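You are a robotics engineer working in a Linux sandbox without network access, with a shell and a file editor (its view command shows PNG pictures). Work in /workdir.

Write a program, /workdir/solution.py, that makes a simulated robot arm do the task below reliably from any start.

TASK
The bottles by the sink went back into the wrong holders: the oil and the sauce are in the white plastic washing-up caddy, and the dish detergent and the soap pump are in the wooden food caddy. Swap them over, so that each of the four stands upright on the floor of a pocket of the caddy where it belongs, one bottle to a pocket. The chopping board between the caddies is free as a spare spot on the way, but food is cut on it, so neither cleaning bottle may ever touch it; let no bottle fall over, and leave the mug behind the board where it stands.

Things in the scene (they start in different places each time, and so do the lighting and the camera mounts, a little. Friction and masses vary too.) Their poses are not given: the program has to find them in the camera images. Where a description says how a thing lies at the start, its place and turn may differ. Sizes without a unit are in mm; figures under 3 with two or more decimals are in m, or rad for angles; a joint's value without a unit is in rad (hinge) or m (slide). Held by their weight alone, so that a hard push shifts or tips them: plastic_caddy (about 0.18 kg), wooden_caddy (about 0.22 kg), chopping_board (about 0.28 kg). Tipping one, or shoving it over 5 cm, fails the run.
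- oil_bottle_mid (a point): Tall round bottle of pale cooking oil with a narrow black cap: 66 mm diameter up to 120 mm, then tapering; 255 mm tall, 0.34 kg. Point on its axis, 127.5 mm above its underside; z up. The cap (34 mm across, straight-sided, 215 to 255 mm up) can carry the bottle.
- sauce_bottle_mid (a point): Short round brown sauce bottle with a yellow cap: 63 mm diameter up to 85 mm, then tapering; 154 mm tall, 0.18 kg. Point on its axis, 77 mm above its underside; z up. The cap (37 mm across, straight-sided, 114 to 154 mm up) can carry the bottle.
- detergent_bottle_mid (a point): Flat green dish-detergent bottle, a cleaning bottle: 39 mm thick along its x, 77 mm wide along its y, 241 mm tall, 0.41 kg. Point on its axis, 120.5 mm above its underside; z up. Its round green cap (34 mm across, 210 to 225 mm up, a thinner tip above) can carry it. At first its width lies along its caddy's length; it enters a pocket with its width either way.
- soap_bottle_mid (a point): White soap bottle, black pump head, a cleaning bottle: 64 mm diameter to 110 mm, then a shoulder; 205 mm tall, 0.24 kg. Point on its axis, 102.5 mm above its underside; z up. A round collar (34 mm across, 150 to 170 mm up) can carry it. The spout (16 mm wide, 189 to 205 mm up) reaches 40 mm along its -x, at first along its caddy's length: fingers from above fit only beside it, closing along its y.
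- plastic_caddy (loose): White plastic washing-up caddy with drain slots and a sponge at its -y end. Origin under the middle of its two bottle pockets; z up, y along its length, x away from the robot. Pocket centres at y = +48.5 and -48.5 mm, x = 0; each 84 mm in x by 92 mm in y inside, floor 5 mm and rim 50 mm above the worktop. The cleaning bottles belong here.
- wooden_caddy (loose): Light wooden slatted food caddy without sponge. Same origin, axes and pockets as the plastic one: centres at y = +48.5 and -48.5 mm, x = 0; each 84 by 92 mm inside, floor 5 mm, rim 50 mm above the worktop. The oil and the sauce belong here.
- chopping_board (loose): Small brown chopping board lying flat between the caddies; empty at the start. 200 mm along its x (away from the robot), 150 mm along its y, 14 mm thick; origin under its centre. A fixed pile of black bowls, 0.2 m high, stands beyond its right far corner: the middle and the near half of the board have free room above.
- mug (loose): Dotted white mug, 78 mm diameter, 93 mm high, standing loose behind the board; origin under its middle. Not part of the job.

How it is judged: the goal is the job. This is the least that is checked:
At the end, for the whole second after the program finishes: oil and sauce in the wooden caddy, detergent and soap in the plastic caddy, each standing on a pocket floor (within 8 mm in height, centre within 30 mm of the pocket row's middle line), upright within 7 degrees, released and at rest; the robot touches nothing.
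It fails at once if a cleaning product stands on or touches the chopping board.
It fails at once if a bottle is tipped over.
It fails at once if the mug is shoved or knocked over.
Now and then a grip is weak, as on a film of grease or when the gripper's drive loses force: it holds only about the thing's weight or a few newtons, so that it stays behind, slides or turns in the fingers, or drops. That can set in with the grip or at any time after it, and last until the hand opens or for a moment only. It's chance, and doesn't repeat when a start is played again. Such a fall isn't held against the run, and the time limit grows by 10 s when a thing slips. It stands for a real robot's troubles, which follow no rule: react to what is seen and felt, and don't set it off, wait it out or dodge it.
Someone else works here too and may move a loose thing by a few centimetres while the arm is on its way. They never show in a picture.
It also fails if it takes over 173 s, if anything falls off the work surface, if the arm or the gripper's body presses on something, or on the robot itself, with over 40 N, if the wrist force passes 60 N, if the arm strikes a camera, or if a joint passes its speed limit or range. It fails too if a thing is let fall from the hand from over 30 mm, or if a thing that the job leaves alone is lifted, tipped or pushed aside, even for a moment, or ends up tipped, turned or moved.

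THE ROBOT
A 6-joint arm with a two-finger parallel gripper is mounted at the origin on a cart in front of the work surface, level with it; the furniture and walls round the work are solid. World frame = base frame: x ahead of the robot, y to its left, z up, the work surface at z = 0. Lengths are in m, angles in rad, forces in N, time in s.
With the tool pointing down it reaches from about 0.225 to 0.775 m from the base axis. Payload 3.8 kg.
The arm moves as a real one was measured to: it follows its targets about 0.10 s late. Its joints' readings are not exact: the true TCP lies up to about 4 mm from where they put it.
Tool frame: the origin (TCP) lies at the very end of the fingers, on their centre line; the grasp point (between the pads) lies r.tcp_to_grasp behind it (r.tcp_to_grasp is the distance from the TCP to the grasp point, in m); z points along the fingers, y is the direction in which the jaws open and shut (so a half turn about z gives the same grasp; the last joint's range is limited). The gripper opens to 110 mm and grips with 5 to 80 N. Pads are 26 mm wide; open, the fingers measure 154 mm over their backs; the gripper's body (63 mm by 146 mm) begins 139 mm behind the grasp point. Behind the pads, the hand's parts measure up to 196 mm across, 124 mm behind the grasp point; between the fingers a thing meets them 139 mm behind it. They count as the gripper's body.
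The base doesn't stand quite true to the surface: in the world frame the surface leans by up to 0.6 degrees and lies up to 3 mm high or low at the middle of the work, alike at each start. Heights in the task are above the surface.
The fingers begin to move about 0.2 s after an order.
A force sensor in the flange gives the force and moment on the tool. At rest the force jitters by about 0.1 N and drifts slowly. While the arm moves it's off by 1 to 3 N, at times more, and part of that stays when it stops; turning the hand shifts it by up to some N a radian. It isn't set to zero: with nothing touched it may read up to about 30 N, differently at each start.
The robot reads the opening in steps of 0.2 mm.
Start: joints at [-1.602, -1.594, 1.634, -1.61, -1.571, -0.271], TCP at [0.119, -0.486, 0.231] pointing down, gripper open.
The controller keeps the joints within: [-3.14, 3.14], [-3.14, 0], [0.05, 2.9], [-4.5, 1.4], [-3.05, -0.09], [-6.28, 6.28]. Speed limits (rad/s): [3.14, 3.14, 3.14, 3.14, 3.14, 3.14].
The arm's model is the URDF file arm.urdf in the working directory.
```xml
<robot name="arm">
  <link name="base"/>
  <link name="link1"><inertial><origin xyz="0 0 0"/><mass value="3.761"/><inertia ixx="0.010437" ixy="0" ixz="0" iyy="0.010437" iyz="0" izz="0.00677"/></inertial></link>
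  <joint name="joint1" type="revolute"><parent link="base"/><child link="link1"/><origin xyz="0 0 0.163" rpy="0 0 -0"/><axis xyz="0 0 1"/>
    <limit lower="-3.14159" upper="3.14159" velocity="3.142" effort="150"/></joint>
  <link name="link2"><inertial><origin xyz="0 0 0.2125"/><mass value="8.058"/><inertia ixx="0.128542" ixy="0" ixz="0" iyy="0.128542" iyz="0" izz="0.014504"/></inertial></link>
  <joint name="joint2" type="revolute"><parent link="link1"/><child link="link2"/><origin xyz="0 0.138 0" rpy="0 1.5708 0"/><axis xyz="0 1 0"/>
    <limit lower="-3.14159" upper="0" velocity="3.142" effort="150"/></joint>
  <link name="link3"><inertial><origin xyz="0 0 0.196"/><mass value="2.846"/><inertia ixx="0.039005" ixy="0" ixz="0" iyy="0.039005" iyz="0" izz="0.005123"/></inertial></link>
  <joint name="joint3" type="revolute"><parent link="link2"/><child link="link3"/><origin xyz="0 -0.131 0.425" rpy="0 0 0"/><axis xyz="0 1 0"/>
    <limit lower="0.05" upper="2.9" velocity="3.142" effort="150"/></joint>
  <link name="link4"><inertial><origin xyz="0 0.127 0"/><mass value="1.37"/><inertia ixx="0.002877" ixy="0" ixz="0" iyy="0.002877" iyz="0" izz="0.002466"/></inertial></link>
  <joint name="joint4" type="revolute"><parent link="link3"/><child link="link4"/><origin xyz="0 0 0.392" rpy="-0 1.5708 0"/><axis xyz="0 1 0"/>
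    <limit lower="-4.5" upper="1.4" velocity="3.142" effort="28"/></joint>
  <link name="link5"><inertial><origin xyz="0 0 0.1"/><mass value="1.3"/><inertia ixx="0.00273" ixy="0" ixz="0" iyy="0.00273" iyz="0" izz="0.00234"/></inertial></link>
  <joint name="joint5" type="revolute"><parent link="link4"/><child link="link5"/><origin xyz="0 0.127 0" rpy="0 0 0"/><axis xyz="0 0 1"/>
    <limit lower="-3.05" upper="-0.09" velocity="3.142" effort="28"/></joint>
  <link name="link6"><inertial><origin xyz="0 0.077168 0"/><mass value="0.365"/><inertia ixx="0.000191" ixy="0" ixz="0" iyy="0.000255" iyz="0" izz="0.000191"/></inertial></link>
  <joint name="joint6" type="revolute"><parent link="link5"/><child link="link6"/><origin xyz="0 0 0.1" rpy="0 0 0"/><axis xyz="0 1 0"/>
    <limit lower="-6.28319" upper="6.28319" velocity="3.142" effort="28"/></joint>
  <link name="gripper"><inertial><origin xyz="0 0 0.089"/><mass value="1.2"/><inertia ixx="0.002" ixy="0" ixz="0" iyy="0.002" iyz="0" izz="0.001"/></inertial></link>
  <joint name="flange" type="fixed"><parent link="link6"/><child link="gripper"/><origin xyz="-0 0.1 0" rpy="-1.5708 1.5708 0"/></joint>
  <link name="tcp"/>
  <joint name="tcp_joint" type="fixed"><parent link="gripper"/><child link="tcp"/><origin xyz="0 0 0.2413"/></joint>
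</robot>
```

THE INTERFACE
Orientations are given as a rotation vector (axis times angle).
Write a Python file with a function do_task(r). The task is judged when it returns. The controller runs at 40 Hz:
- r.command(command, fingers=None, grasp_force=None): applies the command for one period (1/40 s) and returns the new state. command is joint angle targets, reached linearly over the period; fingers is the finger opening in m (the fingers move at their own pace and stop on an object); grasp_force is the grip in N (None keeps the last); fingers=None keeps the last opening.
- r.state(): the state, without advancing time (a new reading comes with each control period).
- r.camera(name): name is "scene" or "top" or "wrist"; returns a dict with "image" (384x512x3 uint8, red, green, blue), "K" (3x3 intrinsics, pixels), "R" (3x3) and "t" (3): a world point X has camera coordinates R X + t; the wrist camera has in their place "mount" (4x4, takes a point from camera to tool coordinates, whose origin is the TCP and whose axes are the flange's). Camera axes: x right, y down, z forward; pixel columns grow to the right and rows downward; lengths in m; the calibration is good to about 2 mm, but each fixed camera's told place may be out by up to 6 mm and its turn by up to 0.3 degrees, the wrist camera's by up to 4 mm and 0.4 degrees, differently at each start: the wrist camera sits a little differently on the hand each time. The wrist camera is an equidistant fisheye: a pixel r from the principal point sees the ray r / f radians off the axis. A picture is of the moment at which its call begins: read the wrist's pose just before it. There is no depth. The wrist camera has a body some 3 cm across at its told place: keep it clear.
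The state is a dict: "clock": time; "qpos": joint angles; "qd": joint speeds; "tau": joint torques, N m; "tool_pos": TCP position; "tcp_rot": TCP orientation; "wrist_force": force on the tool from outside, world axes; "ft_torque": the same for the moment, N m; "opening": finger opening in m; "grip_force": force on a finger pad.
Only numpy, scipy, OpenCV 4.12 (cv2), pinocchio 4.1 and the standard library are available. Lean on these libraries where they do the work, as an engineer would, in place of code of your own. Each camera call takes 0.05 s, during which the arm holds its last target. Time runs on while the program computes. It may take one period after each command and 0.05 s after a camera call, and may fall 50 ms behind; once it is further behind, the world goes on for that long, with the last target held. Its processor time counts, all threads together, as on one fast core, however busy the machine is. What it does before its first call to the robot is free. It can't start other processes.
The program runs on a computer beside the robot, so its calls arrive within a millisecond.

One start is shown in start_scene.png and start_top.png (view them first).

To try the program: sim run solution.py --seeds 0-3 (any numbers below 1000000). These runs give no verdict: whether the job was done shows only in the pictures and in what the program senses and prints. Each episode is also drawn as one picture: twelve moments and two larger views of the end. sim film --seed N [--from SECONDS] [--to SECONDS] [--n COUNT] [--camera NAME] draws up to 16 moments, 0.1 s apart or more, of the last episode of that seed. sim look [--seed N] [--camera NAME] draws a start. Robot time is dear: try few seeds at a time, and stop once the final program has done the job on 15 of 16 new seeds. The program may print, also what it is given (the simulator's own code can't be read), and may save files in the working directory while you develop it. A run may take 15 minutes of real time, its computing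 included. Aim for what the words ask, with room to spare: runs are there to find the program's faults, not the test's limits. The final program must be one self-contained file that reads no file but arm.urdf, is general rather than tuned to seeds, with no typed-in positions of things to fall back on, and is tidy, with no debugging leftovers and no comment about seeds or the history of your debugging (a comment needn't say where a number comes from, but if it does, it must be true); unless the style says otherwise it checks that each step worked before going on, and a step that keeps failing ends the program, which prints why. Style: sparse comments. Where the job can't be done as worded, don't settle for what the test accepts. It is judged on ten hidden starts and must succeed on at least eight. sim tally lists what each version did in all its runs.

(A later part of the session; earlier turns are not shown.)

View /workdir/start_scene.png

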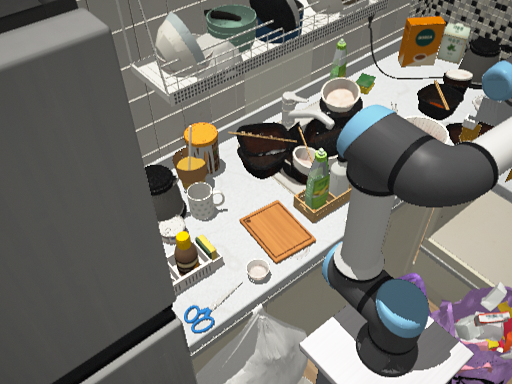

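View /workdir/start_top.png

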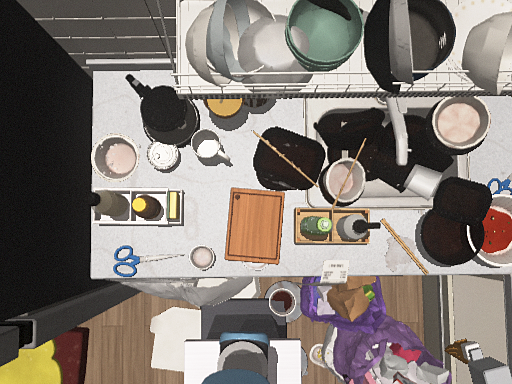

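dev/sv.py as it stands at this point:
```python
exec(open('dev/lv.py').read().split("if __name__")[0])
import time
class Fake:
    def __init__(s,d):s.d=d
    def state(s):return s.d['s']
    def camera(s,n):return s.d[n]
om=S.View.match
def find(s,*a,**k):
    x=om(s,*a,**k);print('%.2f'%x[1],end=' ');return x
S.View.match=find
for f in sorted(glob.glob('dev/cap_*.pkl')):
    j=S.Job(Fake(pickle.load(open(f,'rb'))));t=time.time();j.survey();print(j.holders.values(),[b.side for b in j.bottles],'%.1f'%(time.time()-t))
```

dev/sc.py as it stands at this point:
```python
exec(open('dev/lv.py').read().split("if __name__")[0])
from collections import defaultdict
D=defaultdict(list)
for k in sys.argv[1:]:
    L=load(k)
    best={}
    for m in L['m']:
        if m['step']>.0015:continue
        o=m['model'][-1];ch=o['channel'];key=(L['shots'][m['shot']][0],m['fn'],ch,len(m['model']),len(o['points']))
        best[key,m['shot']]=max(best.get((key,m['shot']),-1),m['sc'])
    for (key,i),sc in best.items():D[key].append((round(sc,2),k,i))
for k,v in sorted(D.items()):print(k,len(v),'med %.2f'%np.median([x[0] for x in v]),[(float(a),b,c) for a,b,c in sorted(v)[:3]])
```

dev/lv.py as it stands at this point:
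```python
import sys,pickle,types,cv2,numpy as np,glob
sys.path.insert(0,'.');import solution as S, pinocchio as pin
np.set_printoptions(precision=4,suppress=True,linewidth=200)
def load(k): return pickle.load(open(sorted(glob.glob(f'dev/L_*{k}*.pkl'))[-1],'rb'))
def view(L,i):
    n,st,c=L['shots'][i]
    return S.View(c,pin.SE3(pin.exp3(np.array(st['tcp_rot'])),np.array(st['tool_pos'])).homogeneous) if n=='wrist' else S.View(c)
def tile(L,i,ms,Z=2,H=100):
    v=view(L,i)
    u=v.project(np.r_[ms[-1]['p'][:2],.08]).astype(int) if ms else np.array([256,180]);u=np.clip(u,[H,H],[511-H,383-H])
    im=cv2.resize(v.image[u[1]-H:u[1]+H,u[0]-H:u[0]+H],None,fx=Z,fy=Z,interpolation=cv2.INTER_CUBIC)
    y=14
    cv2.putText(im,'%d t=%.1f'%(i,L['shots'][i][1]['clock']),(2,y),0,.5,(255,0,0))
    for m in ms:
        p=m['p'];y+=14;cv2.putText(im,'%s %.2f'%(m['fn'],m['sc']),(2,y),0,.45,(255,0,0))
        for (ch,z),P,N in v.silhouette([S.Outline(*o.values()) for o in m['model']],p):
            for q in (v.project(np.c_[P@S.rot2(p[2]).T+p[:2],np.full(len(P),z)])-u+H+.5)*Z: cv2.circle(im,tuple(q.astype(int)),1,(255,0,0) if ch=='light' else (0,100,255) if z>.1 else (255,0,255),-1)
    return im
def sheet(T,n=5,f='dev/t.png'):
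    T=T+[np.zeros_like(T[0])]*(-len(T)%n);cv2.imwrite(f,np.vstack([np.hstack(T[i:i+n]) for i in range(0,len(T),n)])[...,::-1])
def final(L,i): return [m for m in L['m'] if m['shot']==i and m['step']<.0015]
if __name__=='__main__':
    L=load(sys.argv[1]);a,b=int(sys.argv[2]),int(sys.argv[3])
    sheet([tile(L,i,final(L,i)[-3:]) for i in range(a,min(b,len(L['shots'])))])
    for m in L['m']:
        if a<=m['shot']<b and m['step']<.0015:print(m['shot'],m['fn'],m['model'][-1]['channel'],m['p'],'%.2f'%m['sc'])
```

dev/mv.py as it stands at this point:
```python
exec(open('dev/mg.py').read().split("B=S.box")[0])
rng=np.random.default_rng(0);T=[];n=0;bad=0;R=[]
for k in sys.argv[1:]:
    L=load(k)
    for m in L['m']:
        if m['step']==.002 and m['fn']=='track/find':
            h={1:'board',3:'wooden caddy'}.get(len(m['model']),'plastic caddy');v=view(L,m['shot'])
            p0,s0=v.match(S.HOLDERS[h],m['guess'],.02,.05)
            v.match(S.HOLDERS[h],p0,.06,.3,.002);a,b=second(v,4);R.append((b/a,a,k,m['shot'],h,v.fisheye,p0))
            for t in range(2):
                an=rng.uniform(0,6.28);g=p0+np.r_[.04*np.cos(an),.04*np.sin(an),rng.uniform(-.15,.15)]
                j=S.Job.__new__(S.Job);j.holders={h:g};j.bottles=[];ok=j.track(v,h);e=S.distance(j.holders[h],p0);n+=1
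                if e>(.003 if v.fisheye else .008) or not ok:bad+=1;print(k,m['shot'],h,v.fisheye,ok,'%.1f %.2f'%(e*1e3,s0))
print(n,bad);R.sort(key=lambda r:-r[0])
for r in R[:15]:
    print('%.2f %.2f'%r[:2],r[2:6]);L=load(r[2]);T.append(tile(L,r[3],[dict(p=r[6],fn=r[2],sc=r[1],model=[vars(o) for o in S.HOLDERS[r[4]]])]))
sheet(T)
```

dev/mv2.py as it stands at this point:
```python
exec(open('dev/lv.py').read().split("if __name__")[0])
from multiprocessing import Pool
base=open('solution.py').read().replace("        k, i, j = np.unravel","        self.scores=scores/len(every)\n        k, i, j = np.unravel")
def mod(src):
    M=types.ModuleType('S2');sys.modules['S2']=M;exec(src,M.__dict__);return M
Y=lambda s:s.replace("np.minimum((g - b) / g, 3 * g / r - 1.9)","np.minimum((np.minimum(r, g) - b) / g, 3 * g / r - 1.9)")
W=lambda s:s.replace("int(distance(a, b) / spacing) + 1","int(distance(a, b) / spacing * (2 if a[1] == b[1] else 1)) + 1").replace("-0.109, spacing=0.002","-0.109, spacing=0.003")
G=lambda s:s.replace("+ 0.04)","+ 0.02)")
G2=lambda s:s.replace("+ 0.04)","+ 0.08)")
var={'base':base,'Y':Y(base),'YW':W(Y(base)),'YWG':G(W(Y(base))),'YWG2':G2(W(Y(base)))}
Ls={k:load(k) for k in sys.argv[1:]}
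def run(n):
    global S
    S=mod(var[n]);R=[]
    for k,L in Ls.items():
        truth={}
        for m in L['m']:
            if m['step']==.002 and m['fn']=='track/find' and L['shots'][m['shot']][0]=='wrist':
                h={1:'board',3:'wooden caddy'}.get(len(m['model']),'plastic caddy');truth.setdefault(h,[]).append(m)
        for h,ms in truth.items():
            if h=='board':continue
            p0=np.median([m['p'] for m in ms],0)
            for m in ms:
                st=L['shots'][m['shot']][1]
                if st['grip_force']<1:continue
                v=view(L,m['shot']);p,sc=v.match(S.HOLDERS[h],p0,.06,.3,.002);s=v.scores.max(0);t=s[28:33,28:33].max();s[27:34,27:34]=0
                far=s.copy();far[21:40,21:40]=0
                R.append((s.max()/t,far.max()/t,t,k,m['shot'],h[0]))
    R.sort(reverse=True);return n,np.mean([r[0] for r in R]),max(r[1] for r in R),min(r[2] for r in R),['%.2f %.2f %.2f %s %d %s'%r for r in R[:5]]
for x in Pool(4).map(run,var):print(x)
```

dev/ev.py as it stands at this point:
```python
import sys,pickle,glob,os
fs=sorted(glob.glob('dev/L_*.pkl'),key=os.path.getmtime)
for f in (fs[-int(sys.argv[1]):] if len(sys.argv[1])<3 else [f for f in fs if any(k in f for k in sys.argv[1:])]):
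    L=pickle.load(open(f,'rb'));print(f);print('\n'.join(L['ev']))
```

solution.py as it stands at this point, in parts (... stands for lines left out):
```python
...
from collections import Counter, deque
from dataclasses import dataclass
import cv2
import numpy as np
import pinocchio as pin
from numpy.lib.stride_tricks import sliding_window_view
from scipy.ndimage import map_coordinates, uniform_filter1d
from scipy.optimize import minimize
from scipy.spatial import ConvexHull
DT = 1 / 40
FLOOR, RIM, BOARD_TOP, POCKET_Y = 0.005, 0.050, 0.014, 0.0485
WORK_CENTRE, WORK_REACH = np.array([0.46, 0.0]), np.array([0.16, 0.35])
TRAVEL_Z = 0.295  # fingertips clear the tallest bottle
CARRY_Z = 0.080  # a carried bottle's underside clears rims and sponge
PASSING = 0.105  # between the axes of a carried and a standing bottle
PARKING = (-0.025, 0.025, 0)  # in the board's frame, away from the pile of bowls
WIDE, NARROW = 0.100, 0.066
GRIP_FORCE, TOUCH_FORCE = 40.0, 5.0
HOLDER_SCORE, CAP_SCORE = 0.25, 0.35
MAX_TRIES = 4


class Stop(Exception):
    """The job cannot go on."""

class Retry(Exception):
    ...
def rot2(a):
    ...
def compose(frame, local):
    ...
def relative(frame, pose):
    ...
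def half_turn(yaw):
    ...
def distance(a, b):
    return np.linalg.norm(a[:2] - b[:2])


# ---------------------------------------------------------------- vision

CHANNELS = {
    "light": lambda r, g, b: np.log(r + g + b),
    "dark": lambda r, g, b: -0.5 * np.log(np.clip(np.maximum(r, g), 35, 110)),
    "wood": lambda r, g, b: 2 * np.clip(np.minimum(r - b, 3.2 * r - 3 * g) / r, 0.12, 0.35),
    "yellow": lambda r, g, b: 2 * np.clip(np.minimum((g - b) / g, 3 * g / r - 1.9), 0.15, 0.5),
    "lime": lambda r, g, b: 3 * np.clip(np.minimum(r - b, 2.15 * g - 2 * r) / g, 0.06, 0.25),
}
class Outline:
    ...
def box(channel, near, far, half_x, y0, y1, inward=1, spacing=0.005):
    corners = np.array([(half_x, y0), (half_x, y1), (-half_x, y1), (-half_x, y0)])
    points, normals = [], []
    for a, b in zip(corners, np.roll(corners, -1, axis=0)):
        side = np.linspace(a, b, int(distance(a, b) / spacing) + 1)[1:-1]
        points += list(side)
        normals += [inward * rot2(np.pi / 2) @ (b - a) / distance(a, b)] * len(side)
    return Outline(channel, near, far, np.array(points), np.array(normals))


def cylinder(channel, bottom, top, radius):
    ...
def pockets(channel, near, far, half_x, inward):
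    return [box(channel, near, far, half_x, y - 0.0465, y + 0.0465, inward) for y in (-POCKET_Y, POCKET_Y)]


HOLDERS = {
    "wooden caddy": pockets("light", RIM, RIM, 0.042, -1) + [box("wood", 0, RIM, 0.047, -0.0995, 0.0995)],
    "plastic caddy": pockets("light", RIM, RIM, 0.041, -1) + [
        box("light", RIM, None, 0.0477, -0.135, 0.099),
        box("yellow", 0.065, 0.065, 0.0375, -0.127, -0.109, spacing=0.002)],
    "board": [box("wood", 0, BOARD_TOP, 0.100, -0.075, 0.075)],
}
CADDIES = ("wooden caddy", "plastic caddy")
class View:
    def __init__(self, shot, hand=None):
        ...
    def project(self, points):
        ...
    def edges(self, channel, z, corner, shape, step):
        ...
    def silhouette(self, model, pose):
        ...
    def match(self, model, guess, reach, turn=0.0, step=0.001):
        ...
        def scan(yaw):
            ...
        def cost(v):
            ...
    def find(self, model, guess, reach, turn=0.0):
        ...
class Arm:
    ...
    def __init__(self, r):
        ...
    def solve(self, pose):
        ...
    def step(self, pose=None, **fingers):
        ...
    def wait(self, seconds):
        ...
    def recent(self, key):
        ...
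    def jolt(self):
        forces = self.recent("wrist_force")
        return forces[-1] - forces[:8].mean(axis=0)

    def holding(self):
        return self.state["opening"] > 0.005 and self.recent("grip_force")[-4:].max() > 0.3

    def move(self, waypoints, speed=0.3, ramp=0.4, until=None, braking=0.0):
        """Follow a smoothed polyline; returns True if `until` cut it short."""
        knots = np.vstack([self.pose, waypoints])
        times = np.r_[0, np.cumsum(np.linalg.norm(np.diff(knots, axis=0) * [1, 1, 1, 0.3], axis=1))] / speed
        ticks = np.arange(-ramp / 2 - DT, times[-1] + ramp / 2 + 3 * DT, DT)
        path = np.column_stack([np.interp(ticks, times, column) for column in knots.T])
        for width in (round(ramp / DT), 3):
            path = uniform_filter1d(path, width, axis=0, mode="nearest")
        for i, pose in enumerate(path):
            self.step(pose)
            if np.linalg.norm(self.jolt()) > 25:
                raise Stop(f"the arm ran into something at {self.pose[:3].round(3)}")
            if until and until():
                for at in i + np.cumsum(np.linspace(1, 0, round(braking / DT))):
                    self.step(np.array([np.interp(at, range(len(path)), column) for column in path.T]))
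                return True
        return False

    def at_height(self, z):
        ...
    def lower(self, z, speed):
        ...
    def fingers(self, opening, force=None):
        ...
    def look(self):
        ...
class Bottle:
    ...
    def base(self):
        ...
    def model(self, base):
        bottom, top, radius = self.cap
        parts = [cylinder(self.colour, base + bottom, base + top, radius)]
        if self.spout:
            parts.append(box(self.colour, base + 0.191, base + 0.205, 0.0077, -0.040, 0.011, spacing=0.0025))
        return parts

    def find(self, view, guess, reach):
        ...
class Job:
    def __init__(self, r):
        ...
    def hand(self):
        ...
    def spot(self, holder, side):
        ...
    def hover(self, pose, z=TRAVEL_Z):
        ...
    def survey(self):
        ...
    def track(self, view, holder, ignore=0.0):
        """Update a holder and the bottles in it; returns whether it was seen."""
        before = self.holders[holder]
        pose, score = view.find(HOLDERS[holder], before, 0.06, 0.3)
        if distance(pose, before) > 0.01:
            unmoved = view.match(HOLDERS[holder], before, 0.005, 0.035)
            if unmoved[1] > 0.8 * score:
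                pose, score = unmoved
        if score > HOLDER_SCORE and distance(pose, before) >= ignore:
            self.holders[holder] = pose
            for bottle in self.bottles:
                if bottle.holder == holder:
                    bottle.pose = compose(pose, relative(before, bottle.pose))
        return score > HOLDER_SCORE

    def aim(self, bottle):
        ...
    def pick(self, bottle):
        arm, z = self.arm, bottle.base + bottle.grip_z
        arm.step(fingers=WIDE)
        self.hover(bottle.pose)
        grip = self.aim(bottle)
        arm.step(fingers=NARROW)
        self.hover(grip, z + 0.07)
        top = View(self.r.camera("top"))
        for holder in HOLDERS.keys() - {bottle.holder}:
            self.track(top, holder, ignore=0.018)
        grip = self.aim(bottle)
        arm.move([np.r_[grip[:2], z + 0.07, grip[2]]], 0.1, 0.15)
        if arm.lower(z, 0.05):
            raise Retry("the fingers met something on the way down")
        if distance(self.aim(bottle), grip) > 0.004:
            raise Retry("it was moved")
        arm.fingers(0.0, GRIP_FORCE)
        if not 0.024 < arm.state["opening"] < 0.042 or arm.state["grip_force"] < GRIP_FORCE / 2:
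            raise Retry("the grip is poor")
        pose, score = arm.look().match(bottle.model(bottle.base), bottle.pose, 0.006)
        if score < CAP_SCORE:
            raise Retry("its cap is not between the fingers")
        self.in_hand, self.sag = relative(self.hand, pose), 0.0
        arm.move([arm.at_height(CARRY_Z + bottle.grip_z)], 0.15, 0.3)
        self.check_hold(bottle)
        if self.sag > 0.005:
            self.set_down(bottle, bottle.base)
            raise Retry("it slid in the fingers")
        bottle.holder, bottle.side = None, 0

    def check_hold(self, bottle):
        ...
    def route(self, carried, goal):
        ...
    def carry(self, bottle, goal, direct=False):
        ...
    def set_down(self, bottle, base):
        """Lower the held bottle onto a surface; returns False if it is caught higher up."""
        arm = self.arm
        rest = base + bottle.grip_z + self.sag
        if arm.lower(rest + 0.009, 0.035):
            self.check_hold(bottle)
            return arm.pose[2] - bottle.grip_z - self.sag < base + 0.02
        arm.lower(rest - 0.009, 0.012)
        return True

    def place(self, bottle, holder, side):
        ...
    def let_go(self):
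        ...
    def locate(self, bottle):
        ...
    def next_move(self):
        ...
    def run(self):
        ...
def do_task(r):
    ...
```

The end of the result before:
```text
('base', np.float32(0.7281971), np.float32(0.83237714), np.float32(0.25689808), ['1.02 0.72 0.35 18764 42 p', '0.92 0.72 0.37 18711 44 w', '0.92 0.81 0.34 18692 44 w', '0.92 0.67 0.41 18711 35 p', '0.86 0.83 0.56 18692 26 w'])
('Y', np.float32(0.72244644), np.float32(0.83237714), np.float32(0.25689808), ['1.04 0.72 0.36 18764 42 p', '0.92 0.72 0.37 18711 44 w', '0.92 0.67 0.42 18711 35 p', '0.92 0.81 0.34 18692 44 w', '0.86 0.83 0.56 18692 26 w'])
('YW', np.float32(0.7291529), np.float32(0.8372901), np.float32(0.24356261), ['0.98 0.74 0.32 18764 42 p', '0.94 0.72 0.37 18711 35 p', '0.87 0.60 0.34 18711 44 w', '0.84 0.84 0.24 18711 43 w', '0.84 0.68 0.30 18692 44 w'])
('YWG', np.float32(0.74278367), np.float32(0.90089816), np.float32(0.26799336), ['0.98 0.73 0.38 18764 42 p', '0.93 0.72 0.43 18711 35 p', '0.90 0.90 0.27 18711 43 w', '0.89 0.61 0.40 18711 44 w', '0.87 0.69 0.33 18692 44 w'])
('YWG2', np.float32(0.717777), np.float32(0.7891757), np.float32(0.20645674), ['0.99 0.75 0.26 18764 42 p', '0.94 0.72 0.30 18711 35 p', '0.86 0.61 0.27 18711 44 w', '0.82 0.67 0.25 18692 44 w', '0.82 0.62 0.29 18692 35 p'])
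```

```bash
cd /workdir; cat > dev/z.py <<'E'
exec(open('dev/lv.py').read().split("if __name__")[0])
T=[]
for k,i,h in(('18764',42,'plastic caddy'),('18711',35,'plastic caddy'),('18711',43,'wooden caddy'),('18764',51,'wooden caddy'),('18711',44,'wooden caddy'),('18711',34,'plastic caddy')):
    L=load(k);m=[m for m in L['m'] if m['shot']==i and m['fn']=='track/find'][0]
    print([(x['fn'],(x['p']-m['guess']).round(4),round(x['sc'],2)) for x in L['m'] if x['shot']==i and 'track' in x['fn']])
    T.append(tile(L,i,[dict(m,p=m['guess'],model=[vars(o) for o in S.HOLDERS[h]])],2,160))
sheet(T,3)
E
python dev/z.py
```

View /workdir/dev/t.png

```text
[('track/find', array([-0.0059,  0.0001,  0.0694]), np.float64(0.37)), ('track/find', array([ 0.0008, -0.0004, -0.0004]), np.float64(0.33))]
[('track/find', array([ 0.0005, -0.0002,  0.0113]), np.float64(0.41)), ('track/find', array([-0.0003, -0.0003,  0.019 ]), np.float64(0.35))]
[('track/find', array([-0.0001,  0.0003,  0.009 ]), np.float64(0.26)), ('track/find', array([-0.0011,  0.0003, -0.0004]), np.float64(0.31))]
[('track/find', array([-0.0015,  0.0008,  0.0086]), np.float64(0.31)), ('track/find', array([-0.0006,  0.0004,  0.0024]), np.float64(0.29))]
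[('track/find', array([0.001 , 0.0008, 0.0118]), np.float64(0.36)), ('track/find', array([ 0.001 , -0.0005,  0.0114]), np.float64(0.35))]
[('track/find', array([-0.    ,  0.0002, -0.013 ]), np.float64(0.45)), ('track/find', array([-0.0011, -0.0001, -0.0023]), np.float64(0.47))]
```

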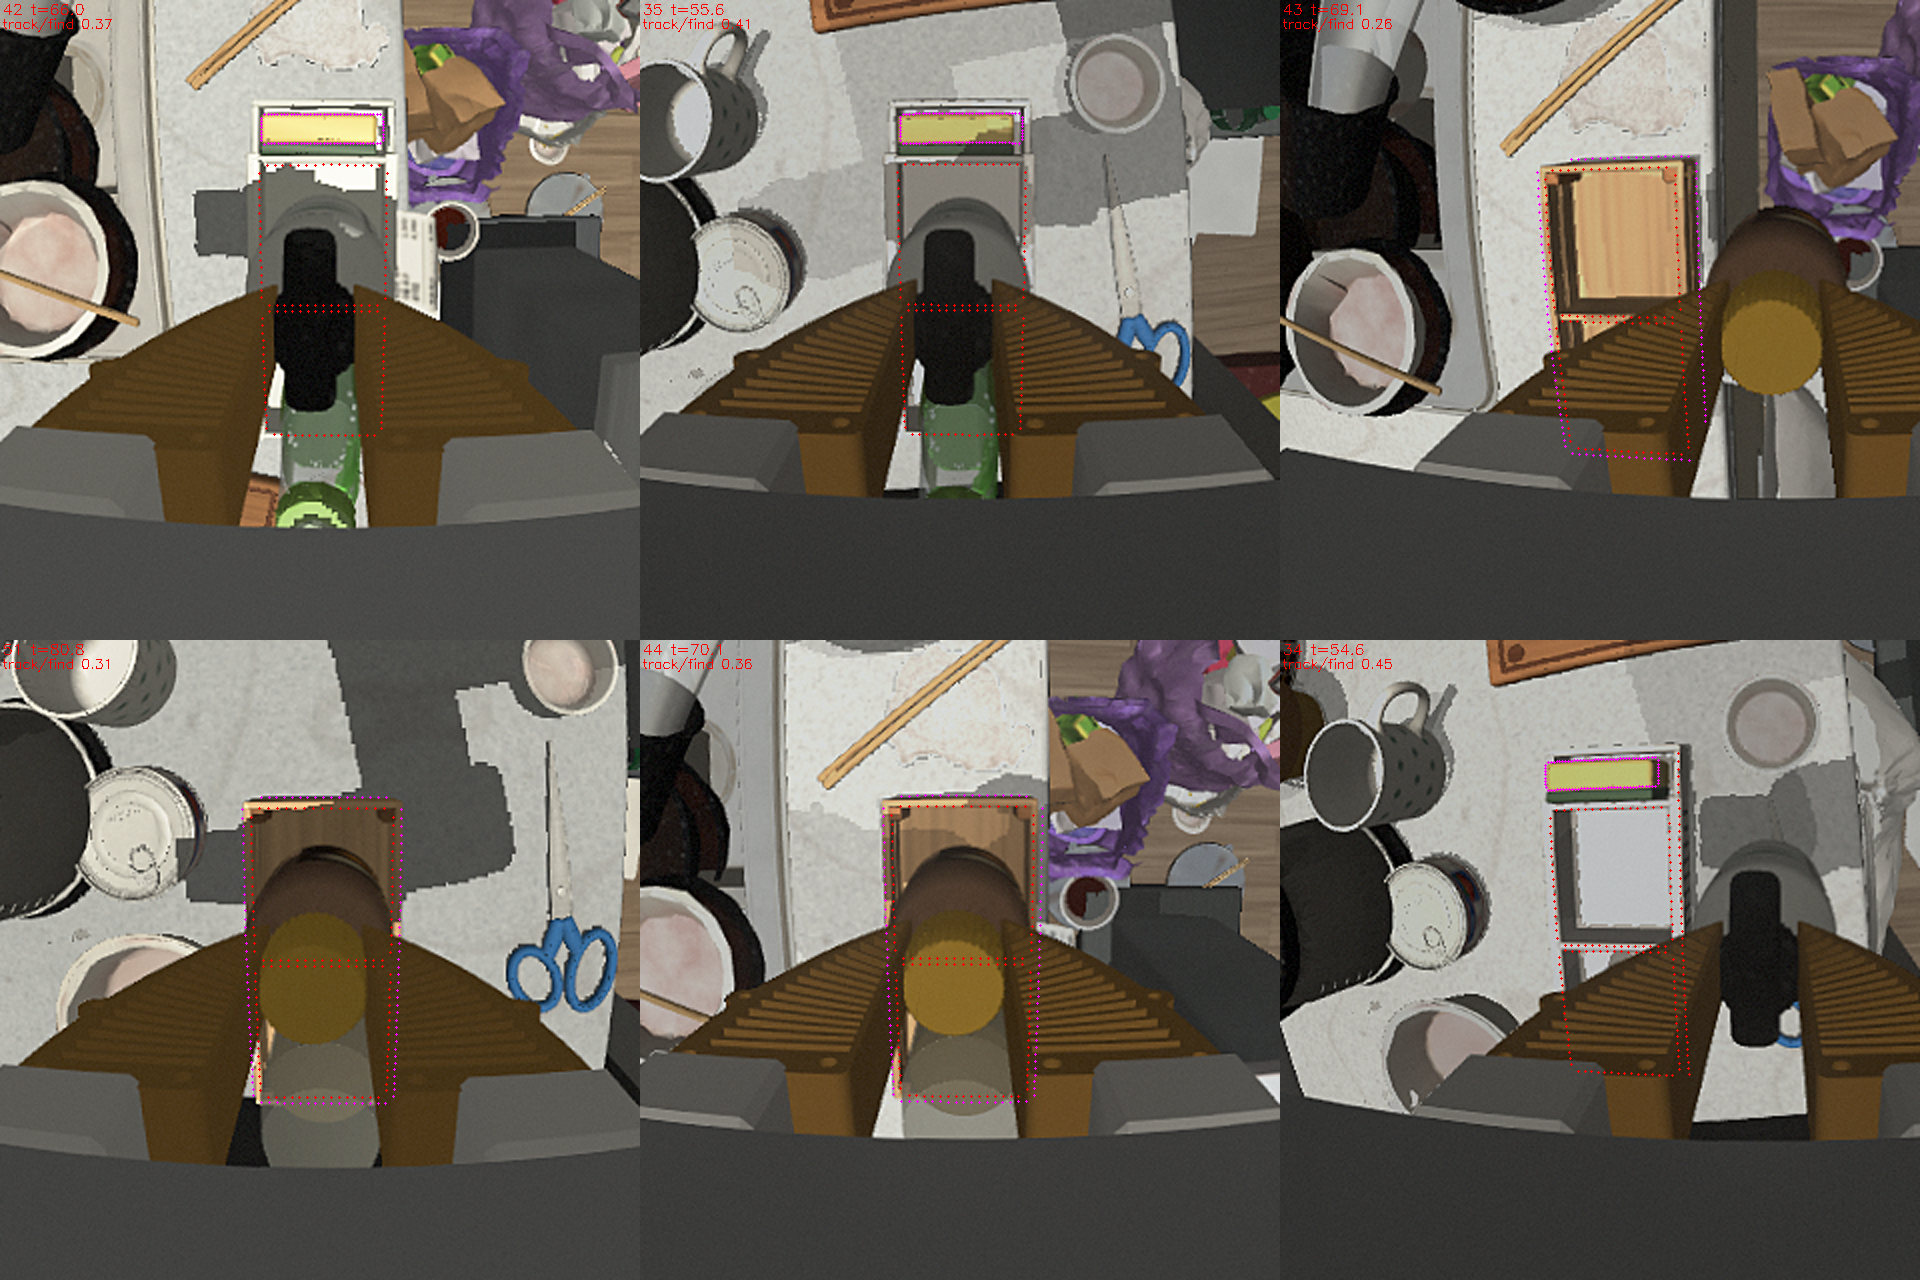

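```bash
cd /workdir; python - <<'E'
s=open('solution.py').read()
def rep(a,b):
    global s
    assert s.count(a)==1,a
    s=s.replace(a,b)
rep("np.minimum((g - b) / g, 3 * g / r - 1.9)","np.minimum((np.minimum(r, g) - b) / g, 3 * g / r - 1.9)")
rep("""        side = np.linspace(a, b, int(distance(a, b) / spacing) + 1)[1:-1]
""","""        density = 2 if a[1] == b[1] else 1  # only the cross edges fix a caddy along its length
        side = np.linspace(a, b, int(density * distance(a, b) / spacing) + 1)[1:-1]
""")
rep("-0.109, spacing=0.002","-0.109, spacing=0.003")
rep("0.011, spacing=0.0025","0.011, spacing=0.003")
rep("HOLDER_SCORE, CAP_SCORE = 0.25, 0.35","HOLDER_SCORE, CAP_SCORE = 0.25, 0.35  # edge scores that count as a sighting")
rep("""        if distance(pose, before) > 0.01:
            unmoved = view.match(HOLDERS[holder], before, 0.005, 0.035)
            if unmoved[1] > 0.8 * score:
                pose, score = unmoved
        if score > HOLDER_SCORE and distance(pose, before) >= ignore:
""","""        if distance(pose, before) > 0.005:
            unmoved = view.match(HOLDERS[holder], before, 0.003, 0.035)
            if unmoved[1] > 0.85 * score:
                pose, score = unmoved
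        # The hand hides much of a holder, so less evidence will do where it was expected.
        seen = score > HOLDER_SCORE * (0.6 if distance(pose, before) < 0.005 else 1)
        if seen and distance(pose, before) >= ignore:
""")
rep("        return score > HOLDER_SCORE\n","        return seen\n")
rep("""    def move(self, waypoints""","""    def weak(self):
        return self.state["grip_force"] < GRIP_FORCE / 2

    def move(self, waypoints""")
rep("""or arm.state["grip_force"] < GRIP_FORCE / 2:
            raise""","""or arm.weak():
            raise""")
rep("""        arm.move([arm.at_height(CARRY_Z + bottle.grip_z)], 0.15, 0.3)
        self.check_hold(bottle)
        if self.sag > 0.005:
            self.set_down(bottle, bottle.base)
            raise Retry("it slid in the fingers")
""","""        weakened = arm.move([arm.at_height(CARRY_Z + bottle.grip_z)], 0.15, 0.3, arm.weak, braking=0.1)
        self.check_hold(bottle)
        if weakened or arm.weak() or self.sag > 0.006:
            self.set_down(bottle, bottle.base)
            raise Retry("the grip gave way in the lift")
""")
rep("if arm.lower(rest + 0.009, 0.035):","if arm.lower(min(rest + 0.009, arm.pose[2]), 0.035):")
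open('solution.py','w').write(s)
E
OMP_NUM_THREADS=1 python dev/sv.py | sed 's/.*dict_values//'; sim run dev/h.py --seeds 5-12
```

```text
([array([ 0.4536, -0.012 ,  0.0987]), array([ 0.4314, -0.2507, -0.0885]), array([0.516 , 0.2599, 0.0017])]) [1, -1, 1, -1] 2.2
([array([ 0.4675, -0.0268,  0.0809]), array([ 0.4144, -0.2404,  0.0023]), array([ 0.5418,  0.2467, -0.0094])]) [-1, 1, 1, -1] 2.1
([array([ 0.5105, -0.0568, -0.1145]), array([ 0.4066, -0.2759, -0.1131]), array([ 0.5443,  0.199 , -0.0964])]) [1, -1, 1, -1] 1.9
([array([ 0.5335, -0.0311, -0.2495]), array([ 0.5391,  0.2913, -0.0232]), array([ 0.3851, -0.2417, -0.0282])]) [1, -1, 1, -1] 2.4
([array([ 0.4822, -0.0296,  0.0096]), array([ 0.3742, -0.2783, -0.0071]), array([ 0.4968,  0.2462, -0.1058])]) [1, -1, 1, -1] 1.7
([array([ 0.5039, -0.026 ,  0.07  ]), array([0.5044, 0.2261, 0.0911]), array([ 0.4448, -0.2441,  0.0035])]) [-1, 1, -1, 1] 1.8
([array([ 0.4655, -0.0368, -0.025 ]), array([0.5238, 0.2122, 0.0087]), array([ 0.4136, -0.2499, -0.0054])]) [-1, 1, -1, 1] 1.7
([array([ 0.4961, -0.0396, -0.3785]), array([ 0.5132,  0.2015, -0.0601]), array([ 0.4108, -0.2369, -0.0208])]) [-1, 1, 1, -1] 1.7
seed 5: ran (75.04 s, 1.09 s of it while the program computed)
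  peaks (forces smoothed over 0.04 s; joint_speed as a share of its limit): {'wrist_N': 7.56, 'joint_speed': 0.26}
  printed:
    sauce: stands at the board
    detergent: stands at the plastic caddy
    oil: stands at the wooden caddy
    soap: stands at the plastic caddy
    sauce: stands at the wooden caddy
    All four bottles are in their caddies.
    log 0.0089_19310
seed 6: ran (83.06 s, 1.03 s of it while the program computed)
  peaks (forces smoothed over 0.04 s; joint_speed as a share of its limit): {'wrist_N': 5.42, 'joint_speed': 0.27}
  printed:
    sauce: stands at the board
    detergent: stands at the plastic caddy
    oil: stands at the wooden caddy
    soap: the grip gave way in the lift
    soap: stands at the wooden caddy
    soap: stands at the plastic caddy
    sauce: stands at the wooden caddy
    All four bottles are in their caddies.
    log -0.0211_19418
seed 7: ran (75.3 s, 1.4 s of it while the program computed)
  peaks (forces smoothed over 0.04 s; joint_speed as a share of its limit): {'wrist_N': 7.31, 'joint_speed': 0.33}
  printed:
    sauce: stands at the board
    detergent: stands at the plastic caddy
    oil: stands at the wooden caddy
    soap: stands at the plastic caddy
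    sauce: stands at the wooden caddy
    All four bottles are in their caddies.
    log -0.0160_19345
seed 8: ran (88.01 s, 1.51 s of it while the program computed)
  peaks (forces smoothed over 0.04 s; joint_speed as a share of its limit): {'wrist_N': 8.64, 'joint_speed': 0.31}
  printed:
    sauce: stands at the board
    detergent: the grip gave way in the lift
    detergent: stands at the wooden caddy
    detergent: stands at the plastic caddy
    oil: stands at the wooden caddy
    soap: stands at the plastic caddy
    sauce: stands at the wooden caddy
    All four bottles are in their caddies.
    log 0.0052_19374
seed 9: ran (78.52 s, 1.17 s of it while the program computed)
  peaks (forces smoothed over 0.04 s; joint_speed as a share of its limit): {'wrist_N': 7.65, 'joint_speed': 0.33}
  printed:
       MOVED 4.4 plastic caddy True [-0.012  -0.0138  0.0044] [0.5093 0.3502 0.295  0.0732]
    sauce: stands at the board
    detergent: stands at the plastic caddy
    oil: stands at the wooden caddy
    soap: stands at the plastic caddy
       MOVED 64.4 plastic caddy False [ 0.0124  0.0132 -0.0068] [0.4561 0.0182 0.201  0.4054]
    sauce: stands at the wooden caddy
    All four bottles are in their caddies.
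    log 0.0129_19619
seed 10: ran (77.38 s, 1.18 s of it while the program computed)
  peaks (forces smoothed over 0.04 s; joint_speed as a share of its limit): {'wrist_N': 8.4, 'joint_speed': 0.33}
  printed:
    sauce: stands at the board
    detergent: stands at the plastic caddy
    oil: stands at the wooden caddy
    soap: stands at the plastic caddy
    sauce: stands at the wooden caddy
    All four bottles are in their caddies.
    log -0.0045_19672
seed 11: ran (77.42 s, 1.19 s of it while the program computed)
  peaks (forces smoothed over 0.04 s; joint_speed as a share of its limit): {'wrist_N': 6.75, 'joint_speed': 0.34}
  printed:
    sauce: stands at the board
    detergent: stands at the plastic caddy
    oil: stands at the wooden caddy
    soap: stands at the plastic caddy
    sauce: stands at the wooden caddy
    All four bottles are in their caddies.
    log -0.0020_19703
seed 12: ran (77.45 s, 1.02 s of it while the program computed)
  peaks (forces smoothed over 0.04 s; joint_speed as a share of its limit): {'wrist_N': 10.88, 'joint_speed': 0.3}
  printed:
       MOVED 4.0 plastic caddy True [-0.0029 -0.0156 -0.0021] [0.5357 0.2028 0.295  0.0582]
    sauce: stands at the board
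    detergent: stands at the plastic caddy
    oil: stands at the wooden caddy
    soap: stands at the plastic caddy
    sauce: stands at the wooden caddy
    All four bottles are in their caddies.
    log -0.0174_19718
seed 5 drawn, picture: /workdir/pics/film_25_5.png
seed 6 drawn, picture: /workdir/pics/film_25_6.png
seed 7 drawn, picture: /workdir/pics/film_25_7.png
seed 8 drawn, picture: /workdir/pics/film_25_8.png
seed 9 drawn, picture: /workdir/pics/film_25_9.png
seed 10 drawn, picture: /workdir/pics/film_25_10.png
seed 11 drawn, picture: /workdir/pics/film_25_11.png
seed 12 drawn, picture: /workdir/pics/film_25_12.png
8 run
```

```bash
cd /workdir; cat > dev/wk.py <<'E'
import sys,pickle,glob,os,numpy as np
for f in sorted(glob.glob('dev/L_*.pkl'),key=os.path.getmtime)[-int(sys.argv[1]):]:
    L=pickle.load(open(f,'rb'));t0=None;on=None
    for s in L['st']:
        c=s['cmd'].get('fingers')
        if c is not None:
            if on: print(f,'weak from %.2f after grip, until open (%.2f)'%(on[0]-t0,s['clock']-on[0]),on[1],'min',mn)
            closed=c==0;t0=None;on=None
        if closed and t0 is None and s['grip_force']>3:t0=s['clock']
        elif t0 and s['clock']>t0+.06:
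            if s['grip_force']<25:
                if not on:on=(s['clock'],s['tool_pos'].round(3));mn=99
                mn=min(mn,s['grip_force'])
            elif on:print(f,'t=%.1f weak from %.2f after grip for %.2f'%(on[0],on[0]-t0,s['clock']-on[0]),on[1],'min',mn);on=None
    sag=[float(e.split()[4]) for e in L['ev'] if ' hold ' in e];print('   max sag',max(sag),[e for e in L['ev'] if 'unseen' in e and 'True' in e])
E
python dev/wk.py 8; python dev/ev.py 19418 19374 | grep -A8 -E "^(4[6-9]|5[0-2]|1[89]|2[0-2])\.. hold" | head -30; python dev/sc.py 19310 19418 19345 19374 19619 19672 19703 19718
cat > dev/ends.py <<'E'
import cv2,sys,numpy as np
T=[]
for f in sys.argv[1:]:
    im=cv2.imread(f)[675:];t=np.hstack([im[100:330,200:400],im[150:380,700:1120]]);cv2.putText(t,f.split('_')[-1],(5,15),0,.5,(0,0,255),2);T.append(t)
T+=[np.zeros_like(T[0])]*(-len(T)%3);cv2.imwrite('dev/t.png',np.vstack([np.hstack(T[i:i+3]) for i in range(0,len(T),3)]))
E
python dev/ends.py pics/film_25_*.png pics/film_17_1.png
```

View /workdir/dev/t.png

```text
   max sag 2.6 []
   max sag 2.1 []
   max sag 7.5 []
dev/L_-0.0211_19418.pkl weak from 0.20 after grip, until open (1.67) [0.521 0.265 0.154] min 18.003941950520073
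   max sag 5.0 []
   max sag 0.8 []
dev/L_-0.0045_19672.pkl t=21.4 weak from 0.32 after grip for 0.05 [ 0.447 -0.213  0.205] min 23.40951741014578
dev/L_-0.0045_19672.pkl t=69.6 weak from 3.20 after grip for 0.03 [ 0.351 -0.321  0.197] min 17.754712655942765
   max sag 5.2 []
   max sag 1.7 []
   max sag 4.0 []
47.3 hold oil sag 0.6 [ 1.2964  0.3491 -5.0234] open 30.9 39.9
50.0 hold oil sag -0.3 [ 1.2964  0.3491 -5.0234] open 30.9 39.9
51.1 hold oil sag 0.5 [ 1.2964  0.3491 -5.0234] open 30.9 39.9
54.5 down oil True -1.7
56.6 locate oil wooden caddy [ -0.6135  -1.2131 -11.0329]
62.2 hold soap sag 0.1 [ 1.4229 -0.1784  7.8582] open 27.8 40.0
65.2 hold soap sag 0.9 [ 1.4229 -0.1784  7.8582] open 27.8 40.0
66.3 hold soap sag 0.4 [ 1.4229 -0.1784  7.8582] open 27.8 40.0
69.3 down soap True 2.7
71.7 locate soap plastic caddy [-1.6165  0.7412 -2.6761]
77.7 hold sauce sag 0.6 [1.2733 0.234  2.9293] open 33.9 38.9
--
20.7 hold detergent sag 1.1 [-0.8525  0.492   0.8832] open 29.4 39.9
23.5 hold detergent sag -0.1 [-0.8525  0.492   0.8832] open 29.4 39.9
24.6 hold detergent sag 0.1 [-0.8525  0.492   0.8832] open 29.4 39.9
27.9 down detergent True -1.9
30.1 locate detergent plastic caddy [ -0.9232  -0.2622 -28.8637]
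35.4 hold oil sag 0.6 [-0.8788  0.1381 -5.3933] open 30.7 40.0
37.7 hold oil sag 0.7 [-0.8788  0.1381 -5.3933] open 30.7 40.0
38.8 hold oil sag 1.5 [-0.8788  0.1381 -5.3933] open 30.7 40.0
41.9 down oil True 2.0
--
48.8 hold soap sag 0.9 [-0.7689  0.2552 -7.4751] open 29.7 18.0
50.1 down soap True -8.1
52.6 locate soap wooden caddy [ 0.4323  3.7872 33.1907]
57.7 hold soap sag 0.9 [ -0.7309   0.4138 -10.1753] open 27.8 40.0
60.5 hold soap sag -0.4 [ -0.7309   0.4138 -10.1753] open 27.8 40.0
61.5 hold soap sag -0.0 [ -0.7309   0.4138 -10.1753] open 27.8 40.0
64.9 down soap True -2.0
67.3 locate soap plastic caddy [-0.3967 -0.2446 -6.3138]
('top', 'track', 'wood', 1, 216) 10 med 0.72 [(0.52, '19418', 11), (0.55, '19703', 20), (0.66, '19619', 20)]
('top', 'track', 'wood', 3, 148) 6 med 0.57 [(0.33, '19619', 20), (0.37, '19703', 20), (0.57, '19374', 45)]
('top', 'track', 'yellow', 4, 108) 15 med 0.34 [(0.09, '19418', 11), (0.13, '19619', 11), (0.13, '19619', 29)]
('top', 'track/find', 'wood', 1, 216) 34 med 0.72 [(0.49, '19310', 11), (0.49, '19374', 27), (0.5, '19718', 2)]
('top', 'track/find', 'wood', 3, 148) 24 med 0.62 [(0.53, '19374', 2), (0.56, '19718', 2), (0.57, '19374', 27)]
('top', 'track/find', 'yellow', 4, 108) 26 med 0.46 [(0.28, '19718', 29), (0.3, '19619', 11), (0.31, '19718', 38)]
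('wrist', 'check_hold', 'dark', 1, 48) 24 med 0.77 [(0.54, '19718', 24), (0.59, '19672', 24), (0.66, '19310', 26)]
('wrist', 'check_hold', 'dark', 2, 50) 25 med 0.50 [(0.43, '19672', 34), (0.44, '19672', 35), (0.45, '19718', 34)]
('wrist', 'check_hold', 'lime', 1, 48) 25 med 0.74 [(0.66, '19374', 15), (0.69, '19374', 23), (0.69, '19374', 24)]
('wrist', 'check_hold', 'yellow', 1, 48) 48 med 0.72 [(0.64, '19374', 51), (0.66, '19374', 50), (0.68, '19310', 6)]
('wrist', 'find/find', 'dark', 1, 48) 32 med 0.81 [(0.7, '19619', 19), (0.7, '19619', 27), (0.7, '19672', 22)]
('wrist', 'find/find', 'dark', 2, 50) 36 med 0.55 [(0.44, '19619', 28), (0.45, '19619', 36), (0.47, '19619', 30)]
('wrist', 'find/find', 'lime', 1, 48) 36 med 0.77 [(0.72, '19619', 18), (0.74, '19374', 25), (0.74, '19619', 10)]
('wrist', 'find/find', 'yellow', 1, 48) 64 med 0.79 [(0.62, '19374', 52), (0.71, '19672', 45), (0.73, '19374', 4)]
('wrist', 'pick', 'dark', 1, 48) 8 med 0.76 [(0.67, '19672', 23), (0.73, '19619', 23), (0.75, '19374', 30)]
('wrist', 'pick', 'dark', 2, 50) 9 med 0.51 [(0.46, '19345', 32), (0.49, '19418', 32), (0.49, '19418', 39)]
('wrist', 'pick', 'lime', 1, 48) 9 med 0.75 [(0.69, '19374', 21), (0.74, '19418', 14), (0.74, '19672', 14)]
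('wrist', 'pick', 'yellow', 1, 48) 16 med 0.72 [(0.68, '19310', 5), (0.68, '19374', 48), (0.69, '19374', 5)]
('wrist', 'track', 'wood', 1, 216) 3 med 0.47 [(0.29, '19619', 7), (0.47, '19703', 7), (0.53, '19418', 7)]
('wrist', 'track', 'wood', 3, 148) 8 med 0.43 [(0.3, '19418', 26), (0.31, '19619', 10), (0.4, '19374', 10)]
('wrist', 'track', 'yellow', 4, 108) 6 med 0.21 [(0.07, '19619', 1), (0.17, '19672', 1), (0.19, '19418', 1)]
('wrist', 'track/find', 'wood', 1, 216) 48 med 0.53 [(0.41, '19310', 39), (0.42, '19310', 7), (0.42, '19310', 8)]
('wrist', 'track/find', 'wood', 3, 148) 104 med 0.57 [(0.27, '19418', 26), (0.3, '19310', 26), (0.3, '19703', 44)]
('wrist', 'track/find', 'yellow', 4, 108) 96 med 0.55 [(0.21, '19374', 4), (0.32, '19672', 17), (0.33, '19619', 35)]
```

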